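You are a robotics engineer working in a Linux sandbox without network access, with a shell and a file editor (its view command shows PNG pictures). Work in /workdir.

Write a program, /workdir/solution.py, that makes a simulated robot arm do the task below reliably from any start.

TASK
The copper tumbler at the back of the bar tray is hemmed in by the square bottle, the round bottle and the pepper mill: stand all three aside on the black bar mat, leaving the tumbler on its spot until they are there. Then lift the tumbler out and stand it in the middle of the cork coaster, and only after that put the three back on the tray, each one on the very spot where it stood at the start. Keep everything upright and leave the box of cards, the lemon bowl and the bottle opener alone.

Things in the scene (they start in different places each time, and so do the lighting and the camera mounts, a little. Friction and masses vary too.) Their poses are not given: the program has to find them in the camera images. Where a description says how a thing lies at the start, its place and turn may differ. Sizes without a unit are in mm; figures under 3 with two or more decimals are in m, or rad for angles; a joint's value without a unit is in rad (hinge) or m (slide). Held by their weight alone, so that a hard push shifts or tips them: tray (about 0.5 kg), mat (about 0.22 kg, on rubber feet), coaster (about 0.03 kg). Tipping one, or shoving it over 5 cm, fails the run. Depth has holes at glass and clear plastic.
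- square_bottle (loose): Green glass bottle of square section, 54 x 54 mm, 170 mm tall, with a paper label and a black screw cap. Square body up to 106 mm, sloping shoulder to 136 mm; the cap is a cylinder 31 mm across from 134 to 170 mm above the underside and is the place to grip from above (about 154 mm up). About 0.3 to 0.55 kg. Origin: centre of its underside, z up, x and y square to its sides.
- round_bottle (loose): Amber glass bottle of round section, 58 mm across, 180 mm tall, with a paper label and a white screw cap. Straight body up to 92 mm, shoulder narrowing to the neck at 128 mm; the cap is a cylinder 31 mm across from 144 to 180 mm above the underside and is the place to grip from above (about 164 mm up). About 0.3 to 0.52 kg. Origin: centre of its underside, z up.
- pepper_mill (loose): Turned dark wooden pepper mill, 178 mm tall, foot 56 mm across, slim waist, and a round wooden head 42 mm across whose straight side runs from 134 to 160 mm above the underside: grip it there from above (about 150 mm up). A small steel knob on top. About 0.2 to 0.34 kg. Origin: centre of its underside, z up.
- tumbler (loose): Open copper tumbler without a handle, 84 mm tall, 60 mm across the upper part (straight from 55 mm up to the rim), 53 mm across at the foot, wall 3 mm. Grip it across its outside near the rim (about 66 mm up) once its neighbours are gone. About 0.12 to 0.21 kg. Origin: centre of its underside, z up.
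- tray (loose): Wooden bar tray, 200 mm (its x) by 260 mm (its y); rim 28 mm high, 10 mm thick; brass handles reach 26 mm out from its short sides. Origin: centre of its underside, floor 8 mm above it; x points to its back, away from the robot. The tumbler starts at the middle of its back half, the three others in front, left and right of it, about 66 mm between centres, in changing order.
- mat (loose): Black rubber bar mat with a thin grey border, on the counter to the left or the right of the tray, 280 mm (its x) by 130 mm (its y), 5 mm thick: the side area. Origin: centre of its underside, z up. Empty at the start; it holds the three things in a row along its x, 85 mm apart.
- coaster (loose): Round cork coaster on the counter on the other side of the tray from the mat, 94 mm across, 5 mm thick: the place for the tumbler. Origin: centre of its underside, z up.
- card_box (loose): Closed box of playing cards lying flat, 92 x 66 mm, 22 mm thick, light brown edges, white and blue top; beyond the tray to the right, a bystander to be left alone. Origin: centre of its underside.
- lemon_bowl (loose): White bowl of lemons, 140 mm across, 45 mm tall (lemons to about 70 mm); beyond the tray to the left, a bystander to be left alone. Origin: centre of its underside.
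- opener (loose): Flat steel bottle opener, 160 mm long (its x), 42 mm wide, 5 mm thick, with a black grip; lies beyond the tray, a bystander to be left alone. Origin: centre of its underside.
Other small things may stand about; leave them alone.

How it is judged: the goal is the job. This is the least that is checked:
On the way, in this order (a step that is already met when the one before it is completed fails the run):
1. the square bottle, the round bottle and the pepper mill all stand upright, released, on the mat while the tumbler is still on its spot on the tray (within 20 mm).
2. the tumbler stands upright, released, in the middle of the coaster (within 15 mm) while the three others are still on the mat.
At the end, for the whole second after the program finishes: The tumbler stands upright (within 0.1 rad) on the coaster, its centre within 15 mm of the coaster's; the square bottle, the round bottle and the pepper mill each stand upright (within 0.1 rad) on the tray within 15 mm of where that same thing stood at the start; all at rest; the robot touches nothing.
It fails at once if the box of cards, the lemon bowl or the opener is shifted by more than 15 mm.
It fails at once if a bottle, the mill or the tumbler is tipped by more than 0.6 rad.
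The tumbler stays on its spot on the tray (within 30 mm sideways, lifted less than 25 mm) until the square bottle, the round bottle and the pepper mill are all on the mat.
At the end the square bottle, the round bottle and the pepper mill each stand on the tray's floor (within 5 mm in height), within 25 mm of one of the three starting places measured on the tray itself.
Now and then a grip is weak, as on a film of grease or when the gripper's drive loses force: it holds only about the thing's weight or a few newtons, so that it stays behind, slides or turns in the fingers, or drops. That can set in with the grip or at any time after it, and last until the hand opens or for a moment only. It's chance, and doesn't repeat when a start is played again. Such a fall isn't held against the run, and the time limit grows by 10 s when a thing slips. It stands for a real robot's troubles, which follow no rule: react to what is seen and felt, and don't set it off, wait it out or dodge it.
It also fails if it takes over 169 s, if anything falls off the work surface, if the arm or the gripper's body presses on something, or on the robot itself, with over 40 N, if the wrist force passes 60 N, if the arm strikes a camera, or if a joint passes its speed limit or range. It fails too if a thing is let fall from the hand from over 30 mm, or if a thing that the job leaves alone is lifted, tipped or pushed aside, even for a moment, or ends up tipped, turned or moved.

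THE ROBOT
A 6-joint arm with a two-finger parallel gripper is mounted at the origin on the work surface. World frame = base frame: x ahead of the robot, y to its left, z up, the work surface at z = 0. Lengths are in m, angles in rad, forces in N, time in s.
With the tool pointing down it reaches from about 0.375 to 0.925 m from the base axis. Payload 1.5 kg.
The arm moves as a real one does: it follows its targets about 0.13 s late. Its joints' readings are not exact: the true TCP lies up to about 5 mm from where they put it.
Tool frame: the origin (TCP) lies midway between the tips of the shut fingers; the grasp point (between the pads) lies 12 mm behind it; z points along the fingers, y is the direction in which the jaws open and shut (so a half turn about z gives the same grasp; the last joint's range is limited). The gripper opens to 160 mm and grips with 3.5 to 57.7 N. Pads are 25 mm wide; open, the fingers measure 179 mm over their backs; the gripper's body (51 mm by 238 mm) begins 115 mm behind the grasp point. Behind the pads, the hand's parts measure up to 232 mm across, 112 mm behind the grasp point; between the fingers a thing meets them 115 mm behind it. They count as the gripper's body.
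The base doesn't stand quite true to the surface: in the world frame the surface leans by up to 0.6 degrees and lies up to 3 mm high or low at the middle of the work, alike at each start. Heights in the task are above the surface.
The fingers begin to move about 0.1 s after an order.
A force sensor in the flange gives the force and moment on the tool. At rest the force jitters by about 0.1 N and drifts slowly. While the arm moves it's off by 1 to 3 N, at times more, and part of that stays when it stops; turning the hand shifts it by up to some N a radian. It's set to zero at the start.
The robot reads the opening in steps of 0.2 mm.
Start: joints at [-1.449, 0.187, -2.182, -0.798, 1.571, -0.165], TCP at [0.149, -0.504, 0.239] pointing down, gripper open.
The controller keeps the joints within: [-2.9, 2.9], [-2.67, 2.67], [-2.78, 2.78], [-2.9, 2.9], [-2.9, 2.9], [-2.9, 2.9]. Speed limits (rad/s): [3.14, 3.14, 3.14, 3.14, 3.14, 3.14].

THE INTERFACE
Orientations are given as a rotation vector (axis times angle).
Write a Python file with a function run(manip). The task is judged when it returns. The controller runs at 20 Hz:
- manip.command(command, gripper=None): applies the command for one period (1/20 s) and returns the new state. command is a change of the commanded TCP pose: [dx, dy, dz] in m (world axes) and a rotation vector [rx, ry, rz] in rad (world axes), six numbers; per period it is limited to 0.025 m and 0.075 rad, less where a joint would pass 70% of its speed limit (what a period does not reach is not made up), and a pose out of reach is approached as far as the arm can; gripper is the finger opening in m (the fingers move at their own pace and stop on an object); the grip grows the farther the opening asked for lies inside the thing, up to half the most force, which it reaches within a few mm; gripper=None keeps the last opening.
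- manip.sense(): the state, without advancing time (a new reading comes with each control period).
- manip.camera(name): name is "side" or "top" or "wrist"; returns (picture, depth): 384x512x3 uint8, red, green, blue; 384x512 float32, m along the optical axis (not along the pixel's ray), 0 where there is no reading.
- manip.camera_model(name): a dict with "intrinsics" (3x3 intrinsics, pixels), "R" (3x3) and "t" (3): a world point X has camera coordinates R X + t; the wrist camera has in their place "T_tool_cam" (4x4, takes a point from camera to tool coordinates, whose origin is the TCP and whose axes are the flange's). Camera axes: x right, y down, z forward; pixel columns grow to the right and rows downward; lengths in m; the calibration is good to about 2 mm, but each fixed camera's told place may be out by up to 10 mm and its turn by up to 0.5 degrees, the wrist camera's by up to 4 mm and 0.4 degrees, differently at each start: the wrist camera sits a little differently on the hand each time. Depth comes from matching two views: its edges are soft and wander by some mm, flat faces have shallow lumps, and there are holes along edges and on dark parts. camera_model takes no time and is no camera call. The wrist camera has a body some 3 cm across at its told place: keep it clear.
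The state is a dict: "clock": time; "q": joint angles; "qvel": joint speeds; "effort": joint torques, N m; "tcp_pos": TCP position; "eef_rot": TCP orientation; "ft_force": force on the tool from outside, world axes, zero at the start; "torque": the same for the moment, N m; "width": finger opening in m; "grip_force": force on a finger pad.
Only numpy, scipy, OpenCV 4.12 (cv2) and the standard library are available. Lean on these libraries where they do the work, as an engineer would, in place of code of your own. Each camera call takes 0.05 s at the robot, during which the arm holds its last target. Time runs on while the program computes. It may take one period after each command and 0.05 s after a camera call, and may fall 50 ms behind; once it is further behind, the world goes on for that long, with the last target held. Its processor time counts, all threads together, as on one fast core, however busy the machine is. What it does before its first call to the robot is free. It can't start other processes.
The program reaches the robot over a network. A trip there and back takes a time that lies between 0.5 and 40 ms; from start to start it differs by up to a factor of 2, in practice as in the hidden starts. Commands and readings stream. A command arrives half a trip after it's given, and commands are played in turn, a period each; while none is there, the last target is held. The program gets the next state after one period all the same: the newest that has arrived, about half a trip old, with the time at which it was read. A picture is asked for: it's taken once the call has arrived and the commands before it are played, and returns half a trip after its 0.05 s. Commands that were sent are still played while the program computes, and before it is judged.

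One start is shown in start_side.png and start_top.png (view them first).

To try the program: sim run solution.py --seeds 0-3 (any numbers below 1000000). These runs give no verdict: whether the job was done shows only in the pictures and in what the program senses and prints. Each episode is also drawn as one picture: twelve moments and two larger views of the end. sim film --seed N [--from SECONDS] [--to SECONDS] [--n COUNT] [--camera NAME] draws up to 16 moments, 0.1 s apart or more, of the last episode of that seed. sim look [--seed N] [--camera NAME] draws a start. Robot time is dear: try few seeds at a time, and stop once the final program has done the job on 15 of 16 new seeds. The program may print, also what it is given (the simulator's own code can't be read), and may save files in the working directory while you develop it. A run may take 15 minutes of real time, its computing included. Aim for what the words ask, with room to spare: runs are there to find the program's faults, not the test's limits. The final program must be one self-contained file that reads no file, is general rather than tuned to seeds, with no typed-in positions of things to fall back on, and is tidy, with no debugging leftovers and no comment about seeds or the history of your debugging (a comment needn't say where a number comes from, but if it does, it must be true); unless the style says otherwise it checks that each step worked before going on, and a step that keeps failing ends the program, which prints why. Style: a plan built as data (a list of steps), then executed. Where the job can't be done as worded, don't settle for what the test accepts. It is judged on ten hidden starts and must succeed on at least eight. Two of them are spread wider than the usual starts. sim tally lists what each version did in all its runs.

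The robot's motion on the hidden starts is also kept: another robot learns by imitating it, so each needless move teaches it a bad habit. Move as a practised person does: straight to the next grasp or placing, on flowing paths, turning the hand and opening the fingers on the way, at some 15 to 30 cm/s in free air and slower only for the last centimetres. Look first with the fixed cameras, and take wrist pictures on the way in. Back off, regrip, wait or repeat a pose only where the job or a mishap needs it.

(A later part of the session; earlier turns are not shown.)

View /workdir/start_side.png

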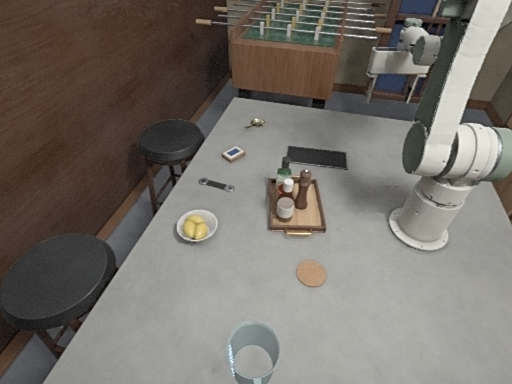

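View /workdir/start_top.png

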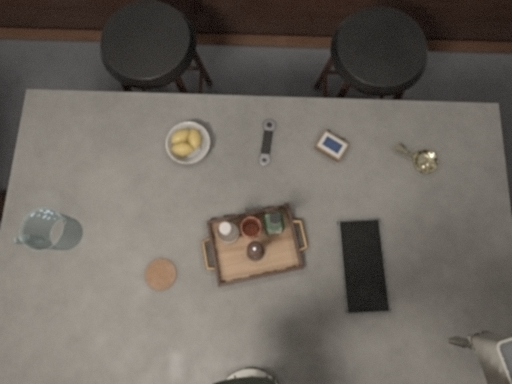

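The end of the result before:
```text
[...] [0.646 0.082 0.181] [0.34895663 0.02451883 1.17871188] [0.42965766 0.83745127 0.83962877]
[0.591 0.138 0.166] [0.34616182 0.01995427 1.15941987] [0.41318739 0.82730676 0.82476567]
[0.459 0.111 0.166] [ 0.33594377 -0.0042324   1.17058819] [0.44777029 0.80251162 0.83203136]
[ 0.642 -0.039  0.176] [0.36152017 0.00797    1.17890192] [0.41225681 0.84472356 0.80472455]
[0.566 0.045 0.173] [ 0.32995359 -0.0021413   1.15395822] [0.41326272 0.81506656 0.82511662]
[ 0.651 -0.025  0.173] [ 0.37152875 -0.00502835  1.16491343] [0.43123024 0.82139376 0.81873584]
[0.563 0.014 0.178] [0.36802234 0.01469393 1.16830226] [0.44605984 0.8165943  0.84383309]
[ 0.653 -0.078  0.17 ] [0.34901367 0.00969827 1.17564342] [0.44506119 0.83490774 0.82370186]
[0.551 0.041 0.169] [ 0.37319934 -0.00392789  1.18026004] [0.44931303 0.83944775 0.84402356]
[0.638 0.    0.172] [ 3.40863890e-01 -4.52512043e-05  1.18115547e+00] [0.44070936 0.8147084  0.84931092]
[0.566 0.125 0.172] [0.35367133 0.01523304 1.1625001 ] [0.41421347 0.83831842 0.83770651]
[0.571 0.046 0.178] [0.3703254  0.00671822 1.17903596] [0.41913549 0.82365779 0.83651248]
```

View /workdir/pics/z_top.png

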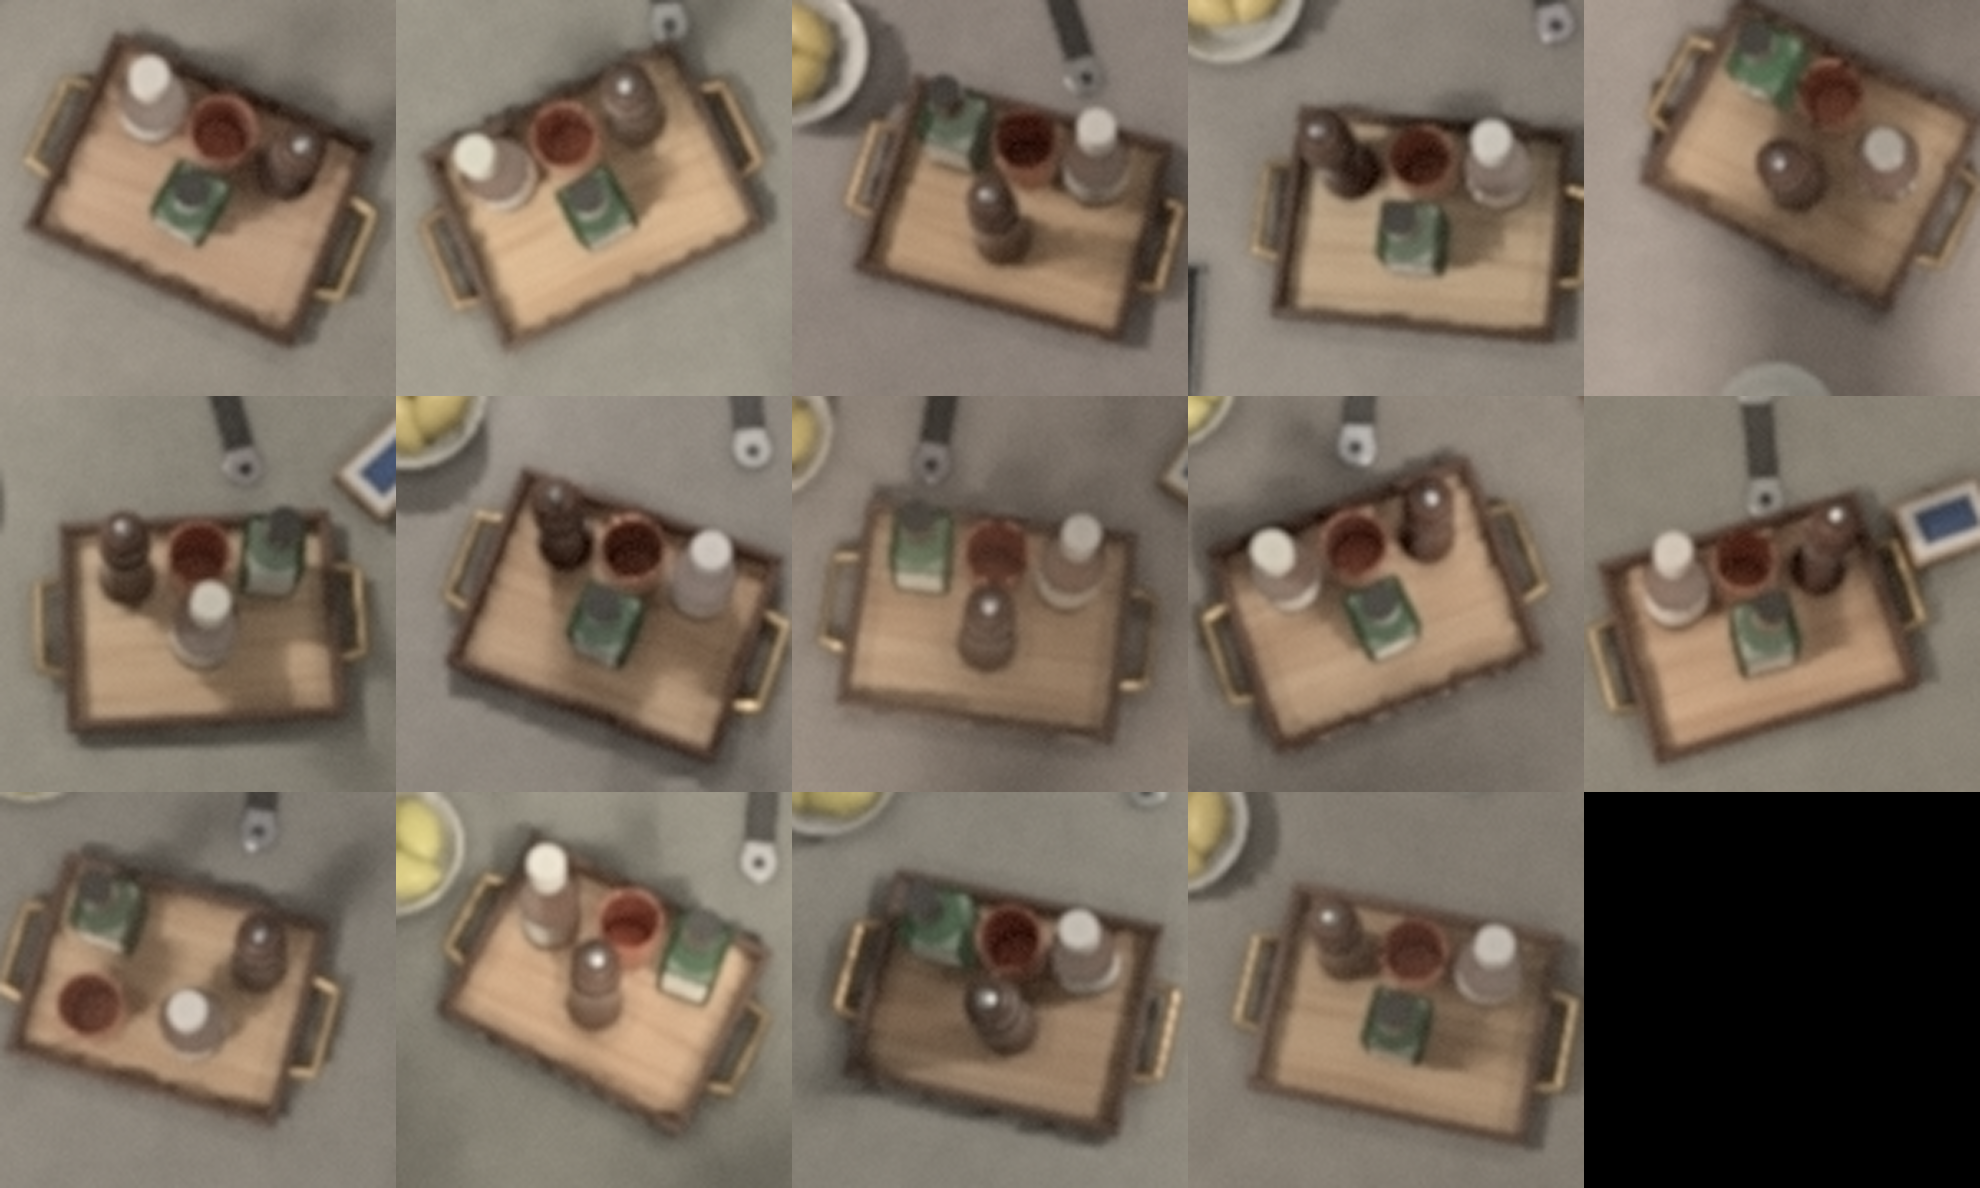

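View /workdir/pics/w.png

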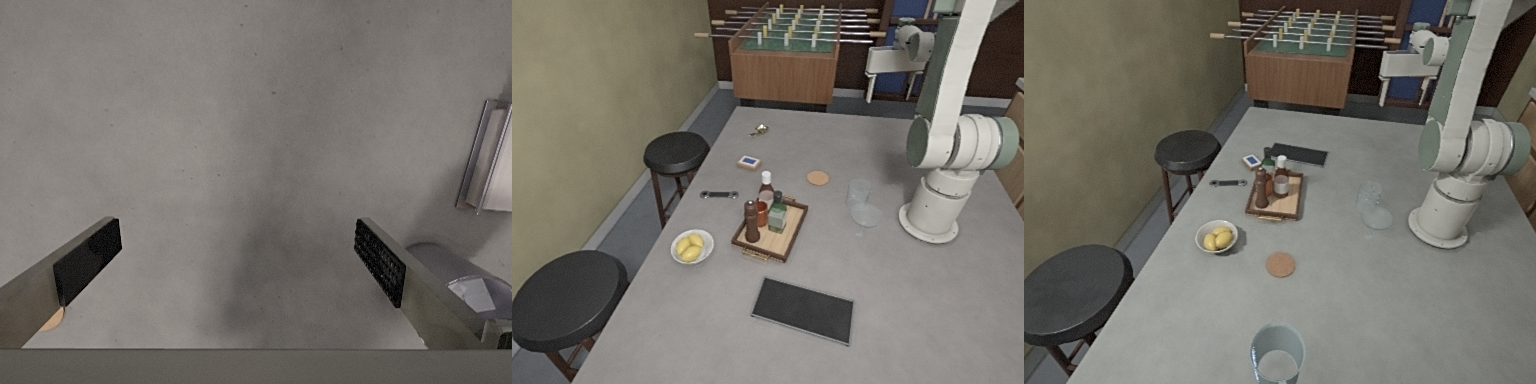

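```bash
cd /workdir; cat > dev/percept.py <<'E'
import numpy as np, cv2
from scipy import ndimage, optimize
CELL=0.004
X0,Y0,NX,NY=0.12,-0.64,210,320
def back_project(depth,K):
    v,u=np.indices(depth.shape,dtype=np.float32)
    return np.dstack([(u-K[0,2])/K[0,0]*depth,(v-K[1,2])/K[1,1]*depth,depth])
def fit_plane(p):
    A=np.c_[p[:,:2],np.ones(len(p))]
    c=np.array([0,0,np.median(p[:,2])])
    for tol in (0.02,0.008,0.004,0.003):
        k=abs(p[:,2]-A@c)<tol
        c=np.linalg.lstsq(A[k],p[k,2],rcond=None)[0]
    return c
def survey(rgb,depth,m):
    P=(back_project(depth,m['intrinsics'])-m['t'])@m['R']
    ok=(depth>0)&(P[...,0]>.15)&(P[...,0]<.9)&(abs(P[...,1])<.55)
    c=fit_plane(P[ok][::7])
    h=P[...,2]-P[...,:2]@c[:2]-c[2]
    return P,h,ok,c
E
cat > dev/t1.py <<'E'
import pickle,glob,sys
sys.path.insert(0,'dev')
from percept import *
np.set_printoptions(precision=4,suppress=True,linewidth=150)
for f in sorted(glob.glob('data/p_*.pkl')):
    d=pickle.load(open(f,'rb'));rgb,dep=d['top']
    P,h,ok,c=survey(rgb,dep,d['top_m']);print(c,c@[.55,0,1])
    lab,n=ndimage.label(ok&(h>.15)&(h<.21)&(P[...,0]>.33))
    for i in range(1,n+1):
        k=lab==i
        if k.sum()>10:
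            t=np.percentile(h[k],80);kk=k&(h>t-.008)
            print('   ',k.sum(),kk.sum(),P[kk].mean(0)[:2],round(t,4),np.median(rgb[kk],0))
E
python3 dev/t1.py
cat > dev/probe2.py <<'E'
import sys;sys.path.insert(0,'/workdir/dev')
from percept import *
import pickle,time
from scipy.spatial.transform import Rotation as Ro
def run(manip):
    log=[];pics=[]
    s=manip.sense()
    rgb,dep=manip.camera('top');m=manip.camera_model('top')
    def pic(tag):
        t0=manip.sense()['clock'];im=manip.camera('wrist');pics.append((tag,im,t0,manip.sense(),len(log)))
    pic('start')
    P,h,ok,c=survey(rgb,dep,m)
    lab,n=ndimage.label(ok&(h>.15)&(h<.21)&(P[...,0]>.33)&(abs(P[...,1])<.3))
    T=[]
    for i in range(1,n+1):
        k=lab==i
        if k.sum()>40:
            t=np.percentile(h[k],80);kk=k&(h>t-.008);T.append(np.r_[P[kk].mean(0)[:2],t,rgb[kk].mean()])
    T.sort(key=lambda a:a[3]);print(T)
    cur=np.r_[s['tcp_pos'],0.];R0=Ro.from_rotvec(s['eef_rot']);yaw0=np.arctan2(*R0.as_matrix()[1::-1,0]);cur[3]=yaw0
    def step(p,g=None):
        nonlocal cur
        d=p-cur;st=manip.command([*d[:3],0,0,d[3]],g);cur=p.copy();log.append((cur.copy(),g,st));return st
    def move(p,T,g=None,at=()):
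        a=cur.copy();n=int(T*20)
        for i in range(1,n+1):
            u=i/n;st=step(a+(np.array(p)-a)*u*u*u*(10-15*u+6*u*u),g)
            if i in at:pic('moving')
        return st
    move([*T[0][:2],.30,0],3.5,.07,at=(45,55));move(cur,.8);pic('hover30')
    for t in T:
        move([*t[:2],.25,0],1.0);move(cur,.6);pic('hover25')
    move([*T[-1][:2],.22,0],.8);move(cur,.6);pic('hover22')
    move([*T[-1][:2],.25,1.57],2);move(cur,.6);pic('hover25r')
    move([*T[-1][:2],.25,-1.57],4);move(cur,.6);pic('hover25r')
    move([*T[-1][:2],.25,0],2);move(cur,.6,.031);move(cur,.6,.031);pic('narrow')
    pickle.dump(dict(log=log,pics=pics,top=(rgb,dep),top_m=m,wm=manip.camera_model('wrist'),T=T),open("/workdir/data/q_%d.pkl"%(time.time()*1000),"wb"))
E
sim run dev/probe2.py --seeds 0-1
```

```text
[ 0.0036 -0.0017 -0.0023] -0.0003533872230313691
    116 75 [0.5573 0.0159] 0.1894 [211. 202. 190.]
    161 108 [ 0.4995 -0.1008] 0.1791 [95.  77.  67.5]
    119 109 [ 0.4686 -0.0144] 0.1774 [75. 73. 66.]
[ 0.0032  0.0045 -0.0114] -0.00963257756538213
    167 110 [0.5318 0.073 ] 0.1782 [109.  91.  79.]
    109 74 [0.4805 0.192 ] 0.1844 [219.5 214.  195. ]
    118 96 [0.4465 0.1072] 0.1786 [88. 85. 76.]
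[ 0.0103 -0.0018  0.0013] 0.00700970542357787
    103 57 [0.7065 0.1156] 0.1774 [69. 63. 57.]
    113 74 [ 0.656  -0.0101] 0.1885 [193.  183.5 172. ]
    159 99 [0.6126 0.0838] 0.1782 [88. 71. 61.]
[ 0.0051 -0.0018 -0.0101] -0.007281227160476713
    171 102 [0.6089 0.1867] 0.1779 [92. 74. 65.]
    103 70 [0.5848 0.0462] 0.188 [200. 194. 184.]
    122 82 [0.533  0.1285] 0.1779 [74. 70. 62.]
[ 0.0025 -0.003  -0.0113] -0.009955802920627614
    115 82 [0.5421 0.144 ] 0.1778 [72. 68. 61.]
    113 99 [0.4615 0.0303] 0.1873 [167. 158. 146.]
    164 107 [0.445  0.1125] 0.1783 [93. 74. 65.]
[ 0.0051 -0.0092 -0.0006] 0.002225598785992052
    111 73 [ 0.6581 -0.1072] 0.1774 [65. 61. 55.]
    162 97 [0.6467 0.0233] 0.178 [85. 70. 59.]
    122 83 [ 0.5888 -0.0473] 0.1869 [192. 185. 170.]
[ 0.0121 -0.0043 -0.0079] -0.001242319342529899
    158 98 [0.59   0.0822] 0.1767 [83. 65. 56.]
    121 72 [ 0.5582 -0.043 ] 0.1878 [201. 193. 185.]
    115 86 [0.509 0.038] 0.178 [74. 72. 65.]
[ 0.008  -0.009  -0.0059] -0.0014908502648526695
    105 67 [0.6703 0.0368] 0.1773 [77. 71. 62.]
    112 64 [ 0.6581 -0.0977] 0.1852 [169.5 160.  148. ]
    135 78 [ 0.5967 -0.0235] 0.1798 [99.  81.5 71. ]
[ 0.0054 -0.0032 -0.0009] 0.002041111377393089
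    142 90 [ 0.5891 -0.0259] 0.1772 [97.5 75.5 65. ]
    109 74 [0.5566 0.0996] 0.1889 [207. 199. 182.]
    116 105 [0.5102 0.02  ] 0.1787 [79. 76. 68.]
[ 0.0074 -0.0038 -0.0082] -0.004058516299165697
    158 94 [ 0.6695 -0.1252] 0.1771 [96. 73. 61.]
    100 66 [0.6426 0.0081] 0.1861 [208. 195. 180.]
    108 71 [ 0.5941 -0.0665] 0.1777 [72. 65. 57.]
[ 0.004   0.0036 -0.01  ] -0.007784845516818298
    108 74 [0.5907 0.1292] 0.1781 [79. 72. 65.]
    164 101 [ 0.5536 -0.0066] 0.18 [93. 75. 66.]
    116 93 [0.4913 0.0502] 0.1896 [207. 197. 186.]
[ 0.0018 -0.0036 -0.0014] -0.0004753403958987906
    114 66 [0.6926 0.0454] 0.1864 [233. 225. 206.]
    103 66 [ 0.6475 -0.0882] 0.1771 [103.  98.  87.]
    162 93 [ 0.6143 -0.0003] 0.1787 [128. 104.  90.]
[ 0.0097  0.0018 -0.0079] -0.002528975926708665
    109 69 [0.6123 0.1768] 0.1771 [74. 70. 64.]
    116 85 [0.5747 0.0511] 0.188 [194. 187. 177.]
    168 115 [0.5255 0.1272] 0.1777 [86. 74. 64.]
[ 0.0124 -0.0017 -0.0041] 0.0026968840154600014
    149 98 [0.5883 0.0903] 0.1767 [101.  83.  72.]
    120 81 [ 0.5662 -0.0444] 0.1883 [191. 183. 174.]
    112 91 [0.5137 0.0413] 0.1792 [77. 73. 65.]
seed 0: ran (22.98 s)
  peaks (forces smoothed over 0.04 s; joint_speed as a share of its limit): {'wrist_N': 3.4, 'joint_speed': 0.47}
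  printed:
    [array([ 4.68632992e-01, -1.43508869e-02,  1.77433399e-01,  7.70642202e+01]), array([ 0.49951778, -0.10075684,  0.17909525, 87.52777778]), array([5.57315942e-01, 1.58938895e-02, 1.89382794e-01, 1.99675556e+02])]
seed 1: ran (22.96 s)
  peaks (forces smoothed over 0.04 s; joint_speed as a share of its limit): {'wrist_N': 3.88, 'joint_speed': 0.47}
  printed:
    [array([ 0.44647615,  0.107225  ,  0.1785963 , 85.38541667]), array([5.31823292e-01, 7.30078333e-02, 1.78216848e-01, 9.99363636e+01]), array([4.80532691e-01, 1.91955850e-01, 1.84413529e-01, 2.04923423e+02])]
seed 0 drawn, picture: /workdir/pics/film_16_0.png
seed 1 drawn, picture: /workdir/pics/film_16_1.png
2 run
```

```bash
cd /workdir; cat > dev/t2.py <<'E'
import pickle,glob,sys
sys.path.insert(0,'dev')
from percept import *
from scipy.spatial.transform import Rotation as Ro
np.set_printoptions(precision=4,suppress=True,linewidth=170)
for fi,f in enumerate(sorted(glob.glob('data/q_*.pkl'))):
    d=pickle.load(open(f,'rb'));wm=d['wm'];Tc=wm['T_tool_cam'];out=[]
    for tag,(rgb,dep),t0,s,n in d['pics']:
        R=Ro.from_rotvec(s['eef_rot']).as_matrix()
        Pt=back_project(dep,wm['intrinsics'])@Tc[:3,:3].T+Tc[:3,3]
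        P=Pt@R.T+s['tcp_pos']
        c=fit_plane(P[(dep>0)&(abs(P[...,2])<.02)][::7])
        print(tag,t0,s['clock'],s['tcp_pos'],(s['tcp_pos']-d['log'][n-1][0][:3]) if n else '','tilt',R[:2,2],c,c@[*s['tcp_pos'][:2],1])
        for t in d['T']:
            k=(dep>0)&(np.hypot(P[...,0]-t[0],P[...,1]-t[1])<.04)&(P[...,2]>t[2]-.02)&(P[...,2]<t[2]+.02)
            if k.sum()>30:
                z=np.percentile(P[k][:,2],70);k&=P[...,2]>z-.004
                print('      ',k.sum(),(P[k].mean(0)-t[:3])*1000)
        h=cv2.applyColorMap(np.clip((P[...,2]+.02)/.28*255,0,255).astype('u1'),cv2.COLORMAP_TURBO);h[dep==0]=0
        out.append(np.vstack([rgb[...,::-1],h]))
    cv2.imwrite('pics/wr%d.png'%fi,np.vstack([np.hstack([out[i] for i in(0,2,3,4)]),np.hstack([out[i] for i in(5,6,7,10)])]))
    if fi==0:
        for c,g,s in d['log'][:90:2]: print(s['clock'],c,s['tcp_pos']-c[:3],s['ft_force'].round(1),s['width'])
        for c,g,s in d['log'][-25:]: print(s['clock'],s['width'],g)
E
python3 dev/t2.py
```

View /workdir/pics/wr0.png

```text
start 0.0583 0.1167 [ 0.1483 -0.5014  0.2344]  tilt [-0.0013  0.0113] [ 0.0159 -0.006  -0.0034] 0.002006279206014895
moving 2.3667 2.4333 [ 0.3798 -0.1498  0.2869] [-0.0099 -0.0155  0.003 ] tilt [ 0.003  -0.0015] [ 0.0147  0.0028 -0.0014] 0.0038071531598580692
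       661 [-2.2518 12.4249  5.59  ]
       1099 [ 2.2586 11.9867  3.8708]
       189 [-9.3277  5.8177 -6.1582]
moving 2.9333 3.0 [ 0.4399 -0.0575  0.2988] [-0.0065 -0.0093  0.0034] tilt [ 0.0016 -0.0005] [ 0.0124  0.0049 -0.002 ] 0.003157673120860572
       626 [-0.0276  6.1597  3.7277]
       940 [3.2077 6.2867 1.9625]
       766 [-2.0011  7.9544  3.2464]
hover30 4.55 4.6167 [ 0.4688 -0.0165  0.3041] [ 0.0002 -0.0022  0.0041] tilt [-0.  0.] [ 0.0116  0.0053 -0.0031] 0.00225282757693505
       540 [-3.2525 -2.2106  2.1274]
       806 [-1.6498 -1.5205  0.1449]
       736 [-4.9963 -2.0936  1.687 ]
hover25 6.2167 6.2833 [ 0.4689 -0.0165  0.2542] [ 0.0003 -0.0022  0.0042] tilt [ 0.0002 -0.    ] [ 0.0114  0.0051 -0.003 ] 0.002239976650655159
       711 [-3.8422 -2.52    2.1776]
       1100 [-1.7671 -1.9048  0.1327]
       1027 [-4.9585 -2.5611  1.6036]
hover25 7.8833 7.95 [ 0.4998 -0.1027  0.2541] [ 0.0002 -0.0019  0.0041] tilt [0.0001 0.    ] [ 0.012   0.0041 -0.0028] 0.002788455613595193
       466 [-0.991  -1.0746  3.3335]
       1011 [-1.0332 -4.5861  0.8342]
       946 [-4.4855 -3.7662  2.0723]
hover25 9.55 9.6167 [0.5575 0.0134 0.254 ] [ 0.0002 -0.0025  0.004 ] tilt [-0.0002  0.0001] [ 0.0108  0.0056 -0.0031] 0.003005370681558624
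       594 [-3.0435 -1.9795  1.6192]
       845 [ 0.3526 -1.5106 -0.298 ]
       788 [-3.6685 -2.3549  1.0839]
hover22 11.0167 11.0833 [0.5576 0.0137 0.2241] [ 0.0003 -0.0022  0.0041] tilt [ 0.0001 -0.0001] [ 0.0095  0.0045 -0.0023] 0.003080882669110623
       700 [-3.2359 -2.3744  1.6867]
       1014 [ 0.6546 -1.6755 -0.4971]
       1027 [-4.079  -2.1063  1.2468]
hover25r 13.6833 13.75 [0.5575 0.0137 0.2541] [ 0.0002 -0.0022  0.0041] tilt [-0.     -0.0001] [ 0.0081 -0.0002 -0.0016] 0.002893763184802768
       672 [-1.8565 -0.3284  2.5127]
       746 [0.8474 0.3316 0.6865]
       794 [-1.6481 -0.3833  1.0827]
hover25r 18.35 18.4167 [0.5575 0.0138 0.2541] [ 0.0002 -0.0021  0.0041] tilt [-0. -0.] [ 0.0175  0.0028 -0.0069] 0.002889381293129119
       805 [-3.4284 -0.1306  1.249 ]
       1420 [-1.9306 -0.5999 -0.2292]
       778 [-4.9588 -0.6377  1.0119]
narrow 21.6167 21.6833 [0.5575 0.0138 0.2541] [ 0.0002 -0.0021  0.0041] tilt [-0. -0.] [ 0.0105  0.0055 -0.0029] 0.0030007685863213326
       33 [ 2.6442 10.3945  7.3449]
       853 [ 0.3603 -1.6485 -0.5007]
       785 [-3.6195 -2.5284  1.0625]
0.1667 [ 0.1483 -0.5013  0.2344 -1.2839] [-0. -0.  0.] [ 0.1 -0.   0.1] 0.15990900000000002
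0.2667 [ 0.1485 -0.501   0.2345 -1.283 ] [-0.0002 -0.0004 -0.    ] [-0.  -0.2 -0. ] 0.156587
0.3667 [ 0.1493 -0.4998  0.2346 -1.2798] [-0.0011 -0.0016 -0.0001] [-0.1 -0.2 -0.3] 0.139524
0.4667 [ 0.151  -0.4972  0.235  -1.273 ] [-0.0023 -0.0044  0.0011] [-0.9 -0.3 -0.8] 0.119743
0.5667 [ 0.1538 -0.4929  0.2356 -1.2617] [-0.0035 -0.007   0.0022] [-0.5 -0.  -1.2] 0.099358
0.6667 [ 0.158  -0.4866  0.2364 -1.2451] [-0.005  -0.0094  0.0023] [-0.9 -0.2 -0.2] 0.079124
0.7667 [ 0.1635 -0.4782  0.2375 -1.2229] [-0.0066 -0.0121  0.0024] [-1.9 -0.4  0.7] 0.071121
0.8667 [ 0.1705 -0.4675  0.239  -1.1947] [-0.0084 -0.0151  0.0022] [-1.1 -0.9 -0.8] 0.070064
0.9667 [ 0.1791 -0.4545  0.2407 -1.1605] [-0.0102 -0.0182  0.0022] [-1.7 -0.8 -1. ] 0.070064
1.0667 [ 0.1891 -0.4393  0.2428 -1.1204] [-0.0119 -0.0213  0.0021] [-1.3  0.2 -0.1] 0.070064
1.1667 [ 0.2005 -0.4219  0.2451 -1.0746] [-0.0138 -0.0238  0.0016] [-1.2 -0.3 -0.8] 0.070064
1.2667 [ 0.2133 -0.4026  0.2477 -1.0235] [-0.0154 -0.0263  0.0012] [-1.9 -0.1 -0.4] 0.070064
1.3667 [ 0.2272 -0.3814  0.2506 -0.9676] [-0.017  -0.0287  0.001 ] [-2.   1.4 -1.2] 0.070064
1.4667 [ 0.2422 -0.3586  0.2536 -0.9077] [-0.0184 -0.0308  0.0009] [-2.  -0.3 -0.5] 0.070064
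1.5667 [ 0.258  -0.3346  0.2569 -0.8443] [-0.0196 -0.0326  0.0007] [-3.  -0.2 -0.4] 0.070064
1.6667 [ 0.2744 -0.3096  0.2602 -0.7784] [-0.0205 -0.0339  0.0007] [-2.1 -0.6 -0.2] 0.070064
1.7667 [ 0.2913 -0.2839  0.2637 -0.7106] [-0.0212 -0.0349  0.0006] [-2.9  0.9 -1.2] 0.070064
1.8667 [ 0.3085 -0.2579  0.2672 -0.642 ] [-0.0216 -0.0354  0.0006] [-2.6 -0.3 -0.6] 0.070064
1.9667 [ 0.3256 -0.2318  0.2707 -0.5733] [-0.0217 -0.0355  0.0007] [-2.2 -1.1 -0.5] 0.070064
2.0667 [ 0.3425 -0.2061  0.2742 -0.5056] [-0.0217 -0.0349  0.0005] [-3.4 -1.5 -0.7] 0.070064
2.1667 [ 0.3589 -0.1811  0.2775 -0.4396] [-0.0219 -0.0336 -0.0002] [-4.4 -0.6 -0.9] 0.070064
2.2667 [ 0.3748 -0.1571  0.2808 -0.3763] [-0.0211 -0.0326  0.0002] [-4.3 -0.4  0.5] 0.070064
2.3667 [ 0.3897 -0.1343  0.2838 -0.3163] [-0.0201 -0.031   0.0008] [-4.8 -0.9 -0.8] 0.070064
2.5333 [ 0.4036 -0.1132  0.2867 -0.2605] [-0.0147 -0.0229  0.0023] [-7.4 -3.9  0.5] 0.070064
2.6333 [ 0.4164 -0.0938  0.2893 -0.2094] [-0.0178 -0.0261  0.0009] [-5.  -2.3 -0.6] 0.070064
2.7333 [ 0.4278 -0.0764  0.2916 -0.1636] [-0.0162 -0.0246  0.0016] [-4.  -1.  -1.5] 0.070064
2.8333 [ 0.4378 -0.0612  0.2937 -0.1234] [-0.0144 -0.0217  0.0019] [-4.4 -0.8 -0.6] 0.070064
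2.9333 [ 0.4464 -0.0482  0.2954 -0.0892] [-0.0126 -0.0187  0.0022] [-4.3 -1.  -0. ] 0.070064
3.1 [ 0.4534 -0.0375  0.2969 -0.061 ] [-0.008  -0.0124  0.0031] [-5.3 -2.9  0.1] 0.070064
3.2 [ 0.4589 -0.0291  0.298  -0.0388] [-0.0085 -0.0131  0.0024] [-6.1 -2.8 -0.7] 0.070064
3.3 [ 0.4631 -0.0228  0.2989 -0.0223] [-0.0059 -0.0111  0.0031] [-5.1 -2.3 -0.8] 0.070064
3.4 [ 0.4659 -0.0185  0.2994 -0.011 ] [-0.004  -0.0084  0.0033] [-5.8 -2.2  0.1] 0.070064
3.5 [ 0.4676 -0.0159  0.2998 -0.0042] [-0.0025 -0.0061  0.0033] [-5.  -1.6 -0.6] 0.070064
3.6 [ 0.4684 -0.0147  0.3    -0.0009] [-0.0013 -0.0043  0.0036] [-5.6 -2.5 -1. ] 0.070064
3.7 [ 0.4686 -0.0144  0.3    -0.    ] [-0.0004 -0.0031  0.0039] [-5.4 -2.3 -0.5] 0.070064
3.8 [ 0.4686 -0.0144  0.3     0.    ] [-0.     -0.0025  0.004 ] [-5.3 -2.6 -0.5] 0.070064
3.9 [ 0.4686 -0.0144  0.3     0.    ] [ 0.0001 -0.0024  0.004 ] [-5.4 -3.  -0.6] 0.070064
4.0 [ 0.4686 -0.0144  0.3     0.    ] [ 0.0001 -0.0024  0.0041] [-5.8 -2.4 -0.5] 0.070064
4.1 [ 0.4686 -0.0144  0.3     0.    ] [ 0.0002 -0.0023  0.0041] [-5.6 -2.6 -0.4] 0.070064
4.2 [ 0.4686 -0.0144  0.3     0.    ] [ 0.0002 -0.0023  0.0041] [-5.5 -2.3 -0.2] 0.070064
4.3 [ 0.4686 -0.0144  0.3     0.    ] [ 0.0002 -0.0022  0.0041] [-5.3 -2.4 -0.4] 0.070064
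4.4 [ 0.4686 -0.0144  0.3     0.    ] [ 0.0002 -0.0022  0.0041] [-5.6 -2.4 -0.4] 0.070064
4.5 [ 0.4686 -0.0144  0.3     0.    ] [ 0.0002 -0.0022  0.0041] [-5.2 -2.5 -0.4] 0.070064
4.6667 [ 0.4686 -0.0144  0.2999  0.    ] [ 0.0002 -0.0022  0.0041] [-5.4 -2.7 -0.7] 0.070064
4.7667 [ 0.4686 -0.0144  0.2987  0.    ] [ 0.0002 -0.0022  0.0054] [-5.6 -2.6 -0.6] 0.070064
20.4167 0.070064 None
20.4667 0.070064 0.031
20.5167 0.070064 0.031
20.5667 0.06674200000000001 0.031
20.6167 0.058890000000000005 0.031
20.6667 0.049679 0.031
20.7167 0.039713000000000005 0.031
20.7667 0.034126000000000004 0.031
20.8167 0.032012000000000006 0.031
20.8667 0.031408000000000005 0.031
20.9167 0.031106 0.031
20.9667 0.031106 0.031
21.0167 0.030955000000000003 0.031
21.0667 0.030955000000000003 0.031
21.1167 0.030955000000000003 0.031
21.1667 0.030955000000000003 0.031
21.2167 0.030955000000000003 0.031
21.2667 0.030955000000000003 0.031
21.3167 0.030955000000000003 0.031
21.3667 0.030955000000000003 0.031
21.4167 0.030955000000000003 0.031
21.4667 0.030955000000000003 0.031
21.5167 0.030955000000000003 0.031
21.5667 0.030955000000000003 0.031
21.6167 0.030955000000000003 0.031
start 0.0583 0.125 [ 0.1483 -0.5014  0.2344]  tilt [-0.0013  0.0113] [ 0.012  -0.0066 -0.0036] 0.0014712890928582061
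moving 2.375 2.4417 [ 0.3638 -0.0623  0.2873] [-0.0092 -0.0196  0.0034] tilt [ 0.0057 -0.0019] [ 0.0124  0.0012 -0.0017] 0.0027213305385866146
       689 [10.5876  8.9902  2.8811]
       1150 [12.3234  9.7044  3.8088]
moving 2.9417 3.0 [0.4184 0.0517 0.2986] [-0.0074 -0.0133  0.0031] tilt [ 0.0012 -0.0002] [ 0.0107  0.0026 -0.0027] 0.001958243174614231
       600 [11.3471 -0.9337  1.5792]
       1058 [13.8998  0.9519  2.2184]
       696 [10.6018  1.2284  6.1892]
hover30 4.55 4.6167 [0.4467 0.105  0.3041] [ 0.0002 -0.0022  0.0041] tilt [-0. -0.] [ 0.01    0.003  -0.0036] 0.001206227351704654
       549 [ 8.4786 -8.7234  0.293 ]
       982 [10.3581 -8.7462  0.9341]
       629 [ 9.2022 -7.9196  5.066 ]
hover25 6.2167 6.2833 [0.4467 0.105  0.2542] [ 0.0003 -0.0022  0.0042] tilt [0.0002 0.    ] [ 0.0099  0.0029 -0.0036] 0.0011554359954701948
       734 [ 8.1848 -9.4114  0.1549]
       1350 [10.4169 -8.7524  0.921 ]
       864 [ 9.114  -8.5102  4.9342]
hover25 7.8833 7.9417 [0.532 0.071 0.254] [ 0.0001 -0.002   0.004 ] tilt [-0.0002  0.0001] [ 0.01    0.0024 -0.0034] 0.002057310104754822
       594 [ 9.2477 -9.8326  0.2796]
       1099 [12.1541 -9.9852  1.1095]
       729 [10.1594 -9.1889  4.8804]
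hover25 9.5417 9.6083 [0.4809 0.1895 0.2542] [ 0.0003 -0.0024  0.0042] tilt [0.0002 0.0001] [ 0.0087  0.004  -0.0037] 0.0012307828684405804
       690 [ 8.5059 -7.8556 -0.4292]
       1232 [10.8792 -6.5399  0.1524]
       784 [ 9.7128 -7.0544  4.4351]
hover22 11.0083 11.075 [0.4808 0.1898 0.2241] [ 0.0003 -0.0022  0.0041] tilt [0.0002 0.    ] [ 0.0089  0.004  -0.0038] 0.0012207455547055008
       815 [ 8.657  -8.2441 -0.5328]
       1505 [10.8019 -6.536   0.2227]
       967 [10.017  -7.3911  4.4672]
hover25r 13.675 13.7333 [0.4807 0.1898 0.254 ] [ 0.0002 -0.0022  0.004 ] tilt [-0.0001 -0.0001] [ 0.0103  0.0014 -0.0039] 0.0012816729655507368
       568 [ 6.3645 -9.9208 -0.2177]
       318 [ 1.0943 -8.9886  1.9383]
       778 [ 7.2991 -8.566   4.4846]
hover25r 18.3333 18.3917 [0.4808 0.1898 0.2541] [ 0.0002 -0.0022  0.0041] tilt [0.0001 0.    ] [ 0.0117  0.0054 -0.0054] 0.0012468684113851767
       1026 [10.0833 -9.9659 -0.4379]
       1522 [11.9799 -9.5208  0.1764]
       793 [11.2716 -9.1392  4.457 ]
narrow 21.5917 21.6583 [0.4807 0.1898 0.2541] [ 0.0002 -0.0022  0.0041] tilt [ 0.0001 -0.    ] [ 0.0089  0.004  -0.0038] 0.0012539535351363605
       673 [ 8.7268 -8.0897 -0.4028]
       1237 [10.8197 -6.4664  0.0709]
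       786 [ 9.5666 -7.2374  4.5466]
```

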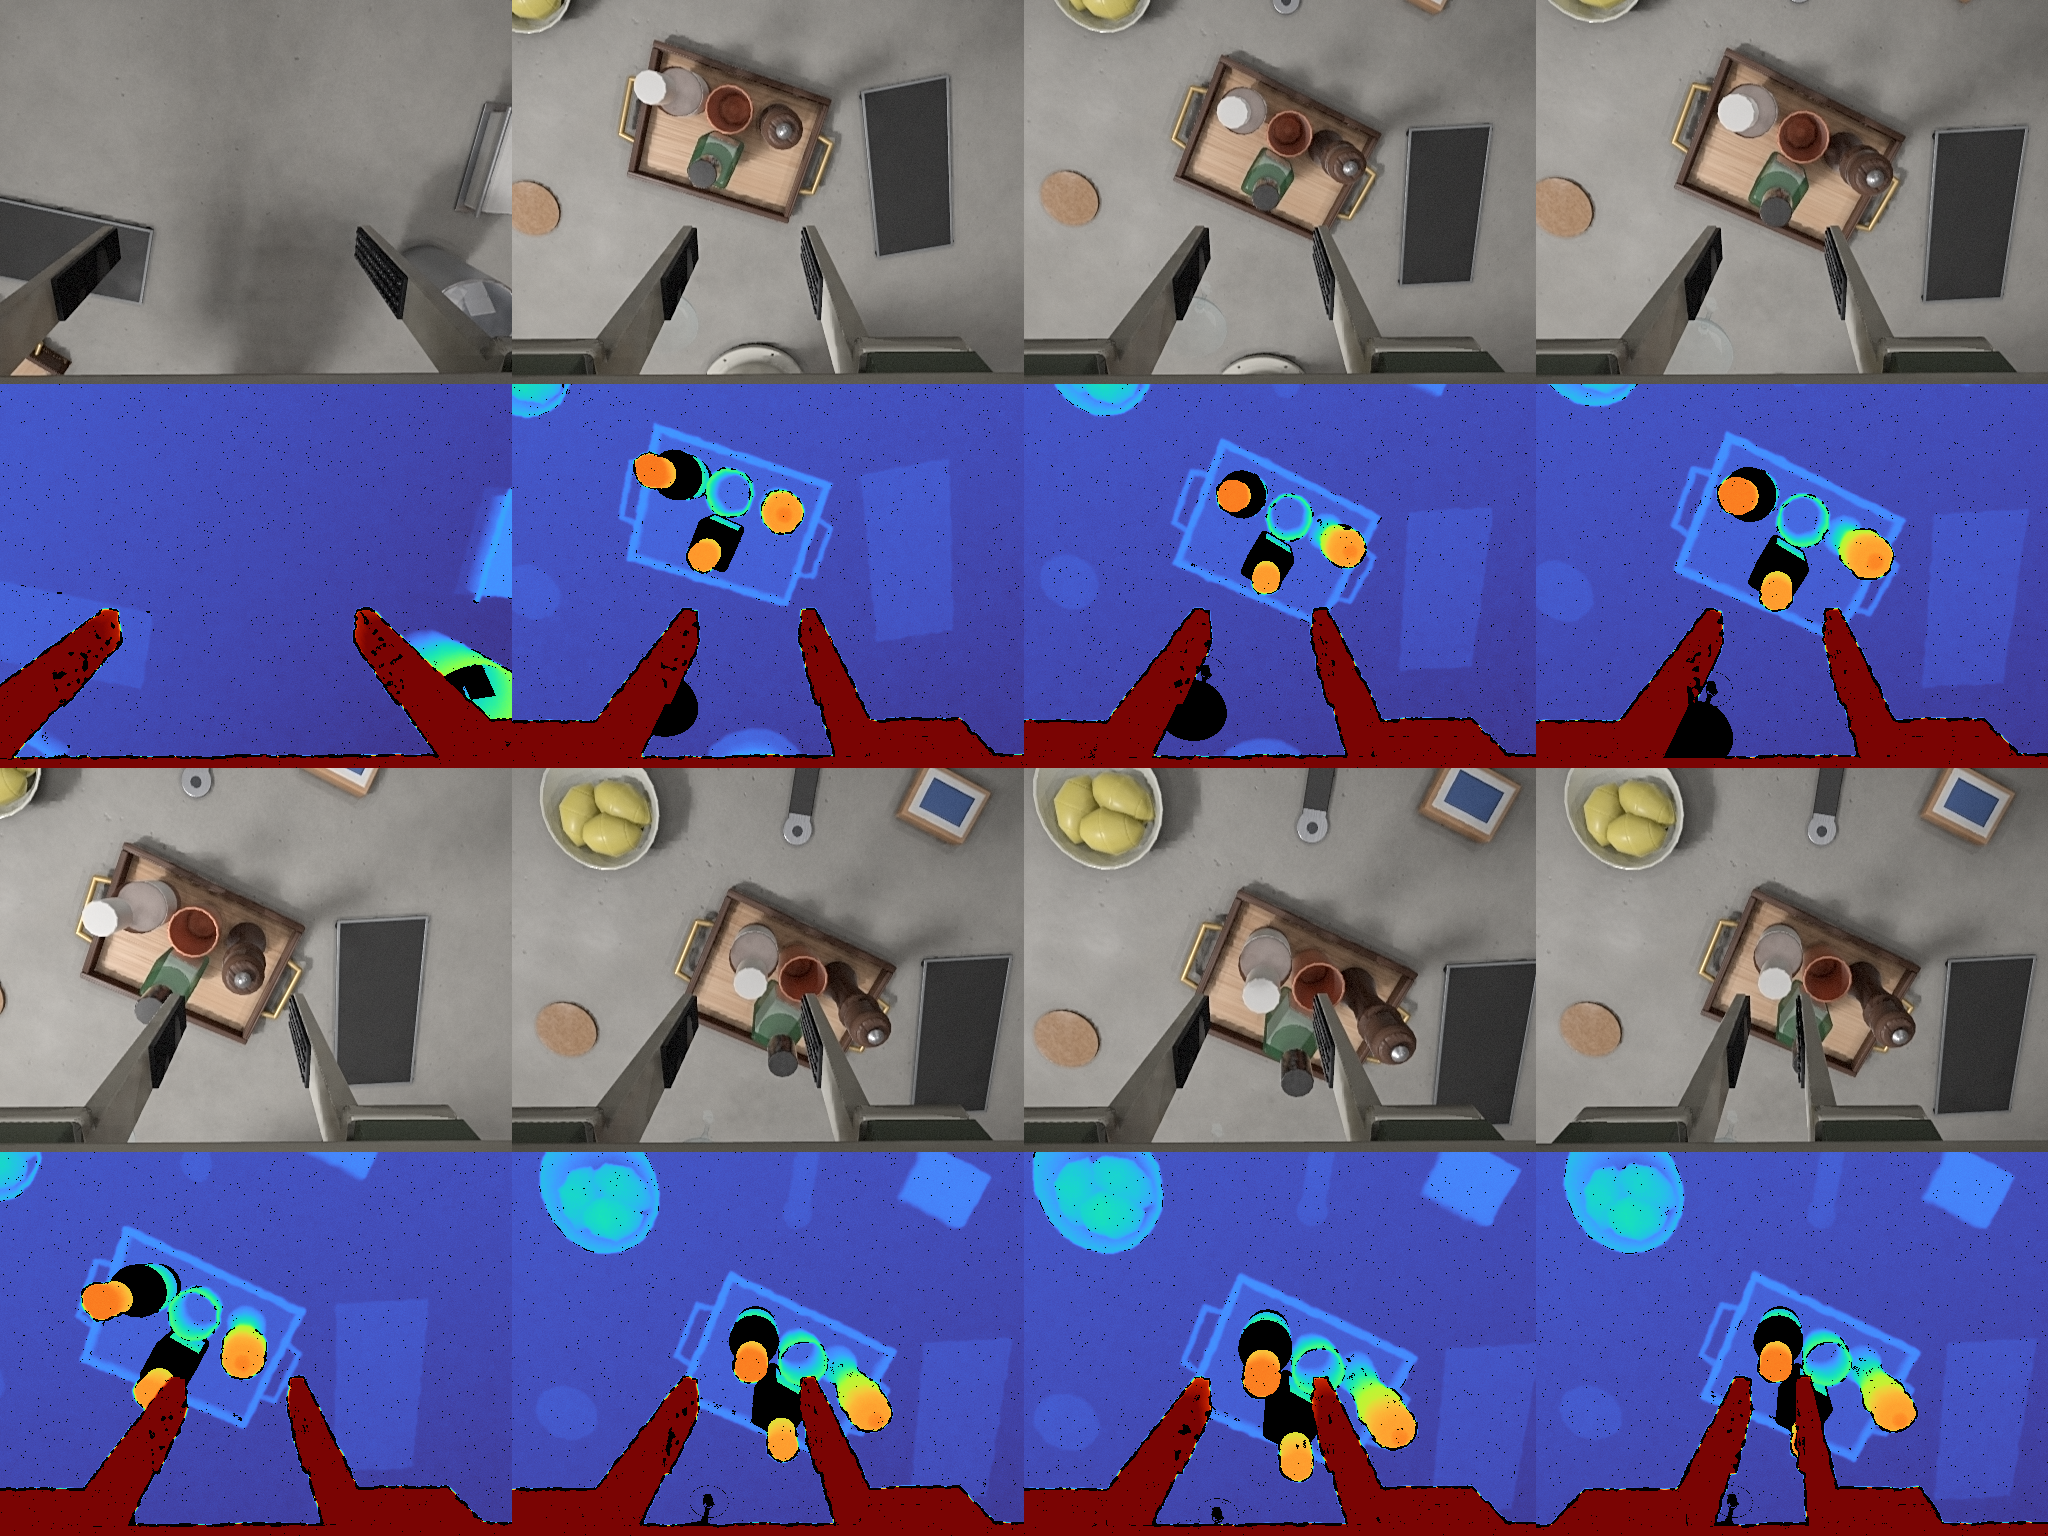

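```bash
cd /workdir; cat > dev/t3.py <<'E'
import pickle,glob,sys
sys.path.insert(0,'dev')
from percept import *
from scipy.spatial.transform import Rotation as Ro
np.set_printoptions(precision=1,suppress=True,linewidth=170)
def hullc(p):
    H=cv2.convexHull((p[:,:2]*1000).astype('f4'));m=cv2.moments(H);return np.array([m['m10']/m['m00'],m['m01']/m['m00'],2*np.sqrt(m['m00']/np.pi)])
for fi,f in enumerate(sorted(glob.glob('data/q_*.pkl'))):
    d=pickle.load(open(f,'rb'));wm=d['wm'];Tc=wm['T_tool_cam']
    for tag,(rgb,dep),t0,s,n in d['pics']:
        Pt=back_project(dep,wm['intrinsics'])@Tc[:3,:3].T+Tc[:3,3]
        k=(dep>0)&(Pt[...,2]>-.05)&(Pt[...,2]<-.01)&(Pt[...,0]>0.0)
        q=Pt[k];q=q[q[:,0]>np.percentile(q[:,0],90)-.003]
        L,R_=q[q[:,1]>0],q[q[:,1]<0]
        print(tag,'fing y',(np.median(L[:,1])+np.median(R_[:,1]))*500, 'x',np.median(q[:,0])*1000,'z',np.percentile(Pt[(dep>0)&(Pt[...,2]<.015)&(Pt[...,2]>-.02)][:,2],98)*1000)
        s0=d['log'][n-1][2] if n else s
        for back in ((.033,.042,.05,.058,.067) if tag=='moving' else (0,)):
            w=back/(s['clock']-t0);pos=s['tcp_pos']*(1-w)+w*s0['tcp_pos']
            Ra,Rb=Ro.from_rotvec(s['eef_rot']),Ro.from_rotvec(s0['eef_rot']);R=(Ro.from_rotvec(w*(Rb*Ra.inv()).as_rotvec())*Ra).as_matrix()
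            P=Pt@R.T+pos;o=[]
            for i,t in enumerate(d['T']):
                k=(dep>0)&(np.hypot(P[...,0]-t[0],P[...,1]-t[1])<.04)&(P[...,2]>t[2]-.03)&(P[...,2]<t[2]+.02)
                if k.sum()>30:
                    z=np.percentile(P[k][:,2],85);k&=P[...,2]>z-(.018 if i==1 else .008)
                    o.append(np.r_[hullc(P[k])-[*t[:2]*1000,0],z*1000])
            print('    ',back,*o)
d=pickle.load(open(f,'rb'));rgb,dep=d['pics'][0][1]
Pt=back_project(dep,wm['intrinsics'])@Tc[:3,:3].T+Tc[:3,3]
for z in np.arange(0,-.13,-.01):
    q=Pt[(dep>0)&(abs(Pt[...,2]-z)<.002)&(Pt[...,1]>0.03)]*1000
    if len(q):print(round(z,3),np.percentile(q[:,0],[2,98]),np.percentile(q[:,1],[2,98]))
E
python3 dev/t3.py
```

```text
start fing y 2.2452162499541974 x 10.249298030881523 z 9.278131668376124
     0
moving fing y 2.1600058492317817 x 10.277740546293392 z 9.631729933979805
     0.033 [ -4.1   5.3  30.2 182.6] [ -0.4   4.2  41.7 182.7] [ -9.5  -2.8  15.4 182.7]
     0.042 [ -4.7   2.7  30.2 182.3] [ -1.5   1.4  41.7 182.4] [-10.   -5.8  15.4 182.4]
     0.05 [ -5.2   0.4  30.2 182.1] [ -2.4  -1.1  41.7 182.2] [-10.4  -8.5  15.4 182.1]
     0.058 [ -5.7  -1.9  30.2 181.8] [ -3.5  -3.7  41.5 181.9] [-10.8 -11.3  15.4 181.9]
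     0.067 [ -6.3  -4.5  30.2 181.5] [ -4.6  -6.5  41.5 181.6] [-11.2 -14.3  15.4 181.6]
moving fing y 2.117953976320742 x 10.120913987085729 z 11.517405625067907
     0.033 [ -3.5   2.   30.1 181.4] [ -0.5   0.6  38.7 184.2] [ -3.7   3.2  29.5 192.8]
     0.042 [ -4.2   0.6  30.1 181.2] [ -1.4  -0.8  38.7 184. ] [ -4.3   1.6  29.5 192.6]
     0.05 [ -4.8  -0.6  30.1 181.1] [ -2.3  -2.1  38.7 183.9] [ -4.8   0.1  29.5 192.5]
     0.058 [ -5.3  -1.8  30.1 180.9] [ -3.1  -3.5  38.7 183.8] [ -5.3  -1.4  29.5 192.3]
     0.067 [ -6.   -3.2  30.1 180.8] [ -4.1  -4.9  38.7 183.6] [ -5.8  -3.   29.5 192.2]
hover30 fing y 2.130853514431329 x 10.278137559168565 z 12.00535344481556
     0 [ -4.5  -2.1  29.4 180.4] [ -2.8  -2.8  39.6 181.1] [ -5.2  -1.2  29.8 191.9]
hover25 fing y 2.1243148033993076 x 10.229849338608716 z 12.138253123482125
     0 [ -5.5  -2.2  29.7 180.3] [ -3.2  -3.8  40.8 181. ] [ -5.3  -1.9  29.6 191.8]
hover25 fing y 2.0022107772581026 x 10.250932754533052 z 11.357508037646769
     0 [ -0.7  -2.5  29.  181. ] [ -3.2  -4.3  40.6 181.5] [ -5.1  -1.6  30.5 192.2]
hover25 fing y 2.1249774448642427 x 10.23271821437672 z 11.297924006552968
     0 [ -5.8  -2.3  30.8 179.7] [ -3.8  -4.4  42.2 179.3] [ -5.1  -1.9  29.8 191.1]
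hover22 fing y 2.123482881276742 x 10.20177757879473 z 12.615260021599997
     0 [ -5.5  -5.3  33.9 179.8] [ -7.4  -0.4  48.2 178.7] [ -5.1   7.9  40.  191.2]
hover25r fing y 1.951963913699669 x 10.15201012950303 z 10.367034815175439
     0 [ -0.1  -0.2  33.2 180.4] [ -1.8  -3.4  45.5 180.2] [ -2.   -2.   30.2 191.2]
hover25r fing y 1.99901522048394 x 10.282787830959691 z 9.238634000561861
     0 [ -4.6   0.8  30.1 179.5] [ -2.7  -0.9  40.2 181.8] [ -4.7   1.   29.8 191.1]
narrow fing y 2.135168036852831 x 10.288840706525422 z 12.994130109648896
     0 [  2.8  10.1  12.3 183.6] [ -3.5  -4.7  42.3 178.8] [ -6.5   3.5  35.3 191.1]
start fing y -2.2074480440684994 x 10.693298039215982 z 9.32016205116552
     0
moving fing y -1.7762412546484945 x 10.59881687781236 z 11.15385758638472
     0.033 [  8.8  -0.8  30.2 181.1] [ 13.5   1.1  43.2 181.1]
     0.042 [  8.5  -3.9  30.2 180.8] [ 13.1  -2.6  43.2 180.9]
     0.05 [  8.3  -6.8  30.2 180.6] [ 12.6  -5.8  43.1 180.6]
     0.058 [  8.   -9.6  30.2 180.3] [ 12.3  -9.1  43.2 180.4]
     0.067 [  7.7 -12.8  30.2 180. ] [ 11.7 -12.8  43.1 180.1]
moving fing y -1.8788235736154104 x 10.760366287320613 z 11.993623160637465
     0.033 [  8.6  -6.5  29.2 180.3] [ 11.9  -5.5  39.9 181.6] [  9.6  -3.3  29.9 190.8]
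     0.042 [  8.   -8.2  29.2 180.2] [ 11.2  -7.5  39.9 181.4] [  9.3  -5.1  29.9 190.6]
     0.05 [  7.5  -9.7  29.2 180. ] [ 10.5  -9.3  39.9 181.3] [  9.1  -6.7  29.9 190.5]
     0.058 [  6.9 -11.3  29.2 179.9] [  9.9 -11.1  39.9 181.2] [  8.8  -8.4  29.9 190.3]
     0.067 [  6.4 -13.   29.2 179.7] [  9.2 -13.2  39.9 181. ] [  8.5 -10.2  29.9 190.2]
hover30 fing y -1.8250816188242895 x 10.745436440412412 z 11.663869511940728
     0 [  7.2  -8.7  29.4 179.7] [ 10.4  -9.   39.2 181.8] [  8.5  -6.7  29.6 190.2]
hover25 fing y -1.6659365154999792 x 10.833862013403639 z 11.21239166821676
     0 [  7.1  -9.5  29.3 179.5] [ 10.5  -8.9  39.3 182.3] [  8.5  -7.2  29.5 190.1]
hover25 fing y -1.9963816700071941 x 10.85465449502987 z 11.166662937747418
     0 [  6.8   2.8  42.  179.5] [ 10.8  -9.8  40.9 181.4] [  7.9  -7.4  31.4 189.9]
hover25 fing y -2.0200079360823513 x 10.709133625987008 z 11.870999413115591
     0 [  7.   -1.6  37.7 178.8] [ 10.2  -9.6  42.  179.4] [  8.2  -6.9  29.7 189.6]
hover22 fing y -2.0109352197408765 x 10.743796484004948 z 11.555251145798023
     0 [  1.    0.4  46.6 178.7] [ 10.   -9.7  41.8 179.6] [  6.3 -12.4  35.2 189.5]
hover25r fing y -1.6843856415222243 x 10.745001675343833 z 12.527791584988796
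     0 [ -1.   -7.9  38.2 179. ] [  0.   -7.5  31.9 182. ] [  7.3 -10.2  30.2 189.6]
hover25r fing y -1.7325932304310467 x 10.811582457051868 z 10.615209665923809
     0 [ 10.1  -9.9  29.8 179. ] [ 13.5 -10.1  41.5 180.1] [ 11.7  -8.   29.4 189.7]
narrow fing y -1.3842359282499102 x 10.805172602103022 z 12.372168617774168
     0 [  7.1  -9.4  30.  178.9] [ 10.   -9.3  42.  179.1] [  4.7  -0.8  35.9 189.7]
0.0 [-99.6   8.8] [ 80.1 126. ]
-0.01 [-10.3  11.6] [77.8 99.9]
-0.02 [-37.5  12.1] [77.6 99. ]
-0.03 [-14.   11.7] [77.2 89.4]
-0.04 [-12.2  11.9] [77.5 90.9]
-0.05 [-18.   11.7] [77.4 96.2]
-0.06 [-18.8  11.8] [77.  92.6]
-0.07 [-12.4  11.6] [77.8 89. ]
-0.08 [-12.8  11.8] [80.2 92.3]
-0.09 [-13.2  12.1] [79.9 87.9]
-0.1 [-11.4  12.1] [79.9 89.5]
-0.11 [-3.7 12.2] [76.4 87.6]
-0.12 [ 4.4 19.6] [36.9 89.6]
```

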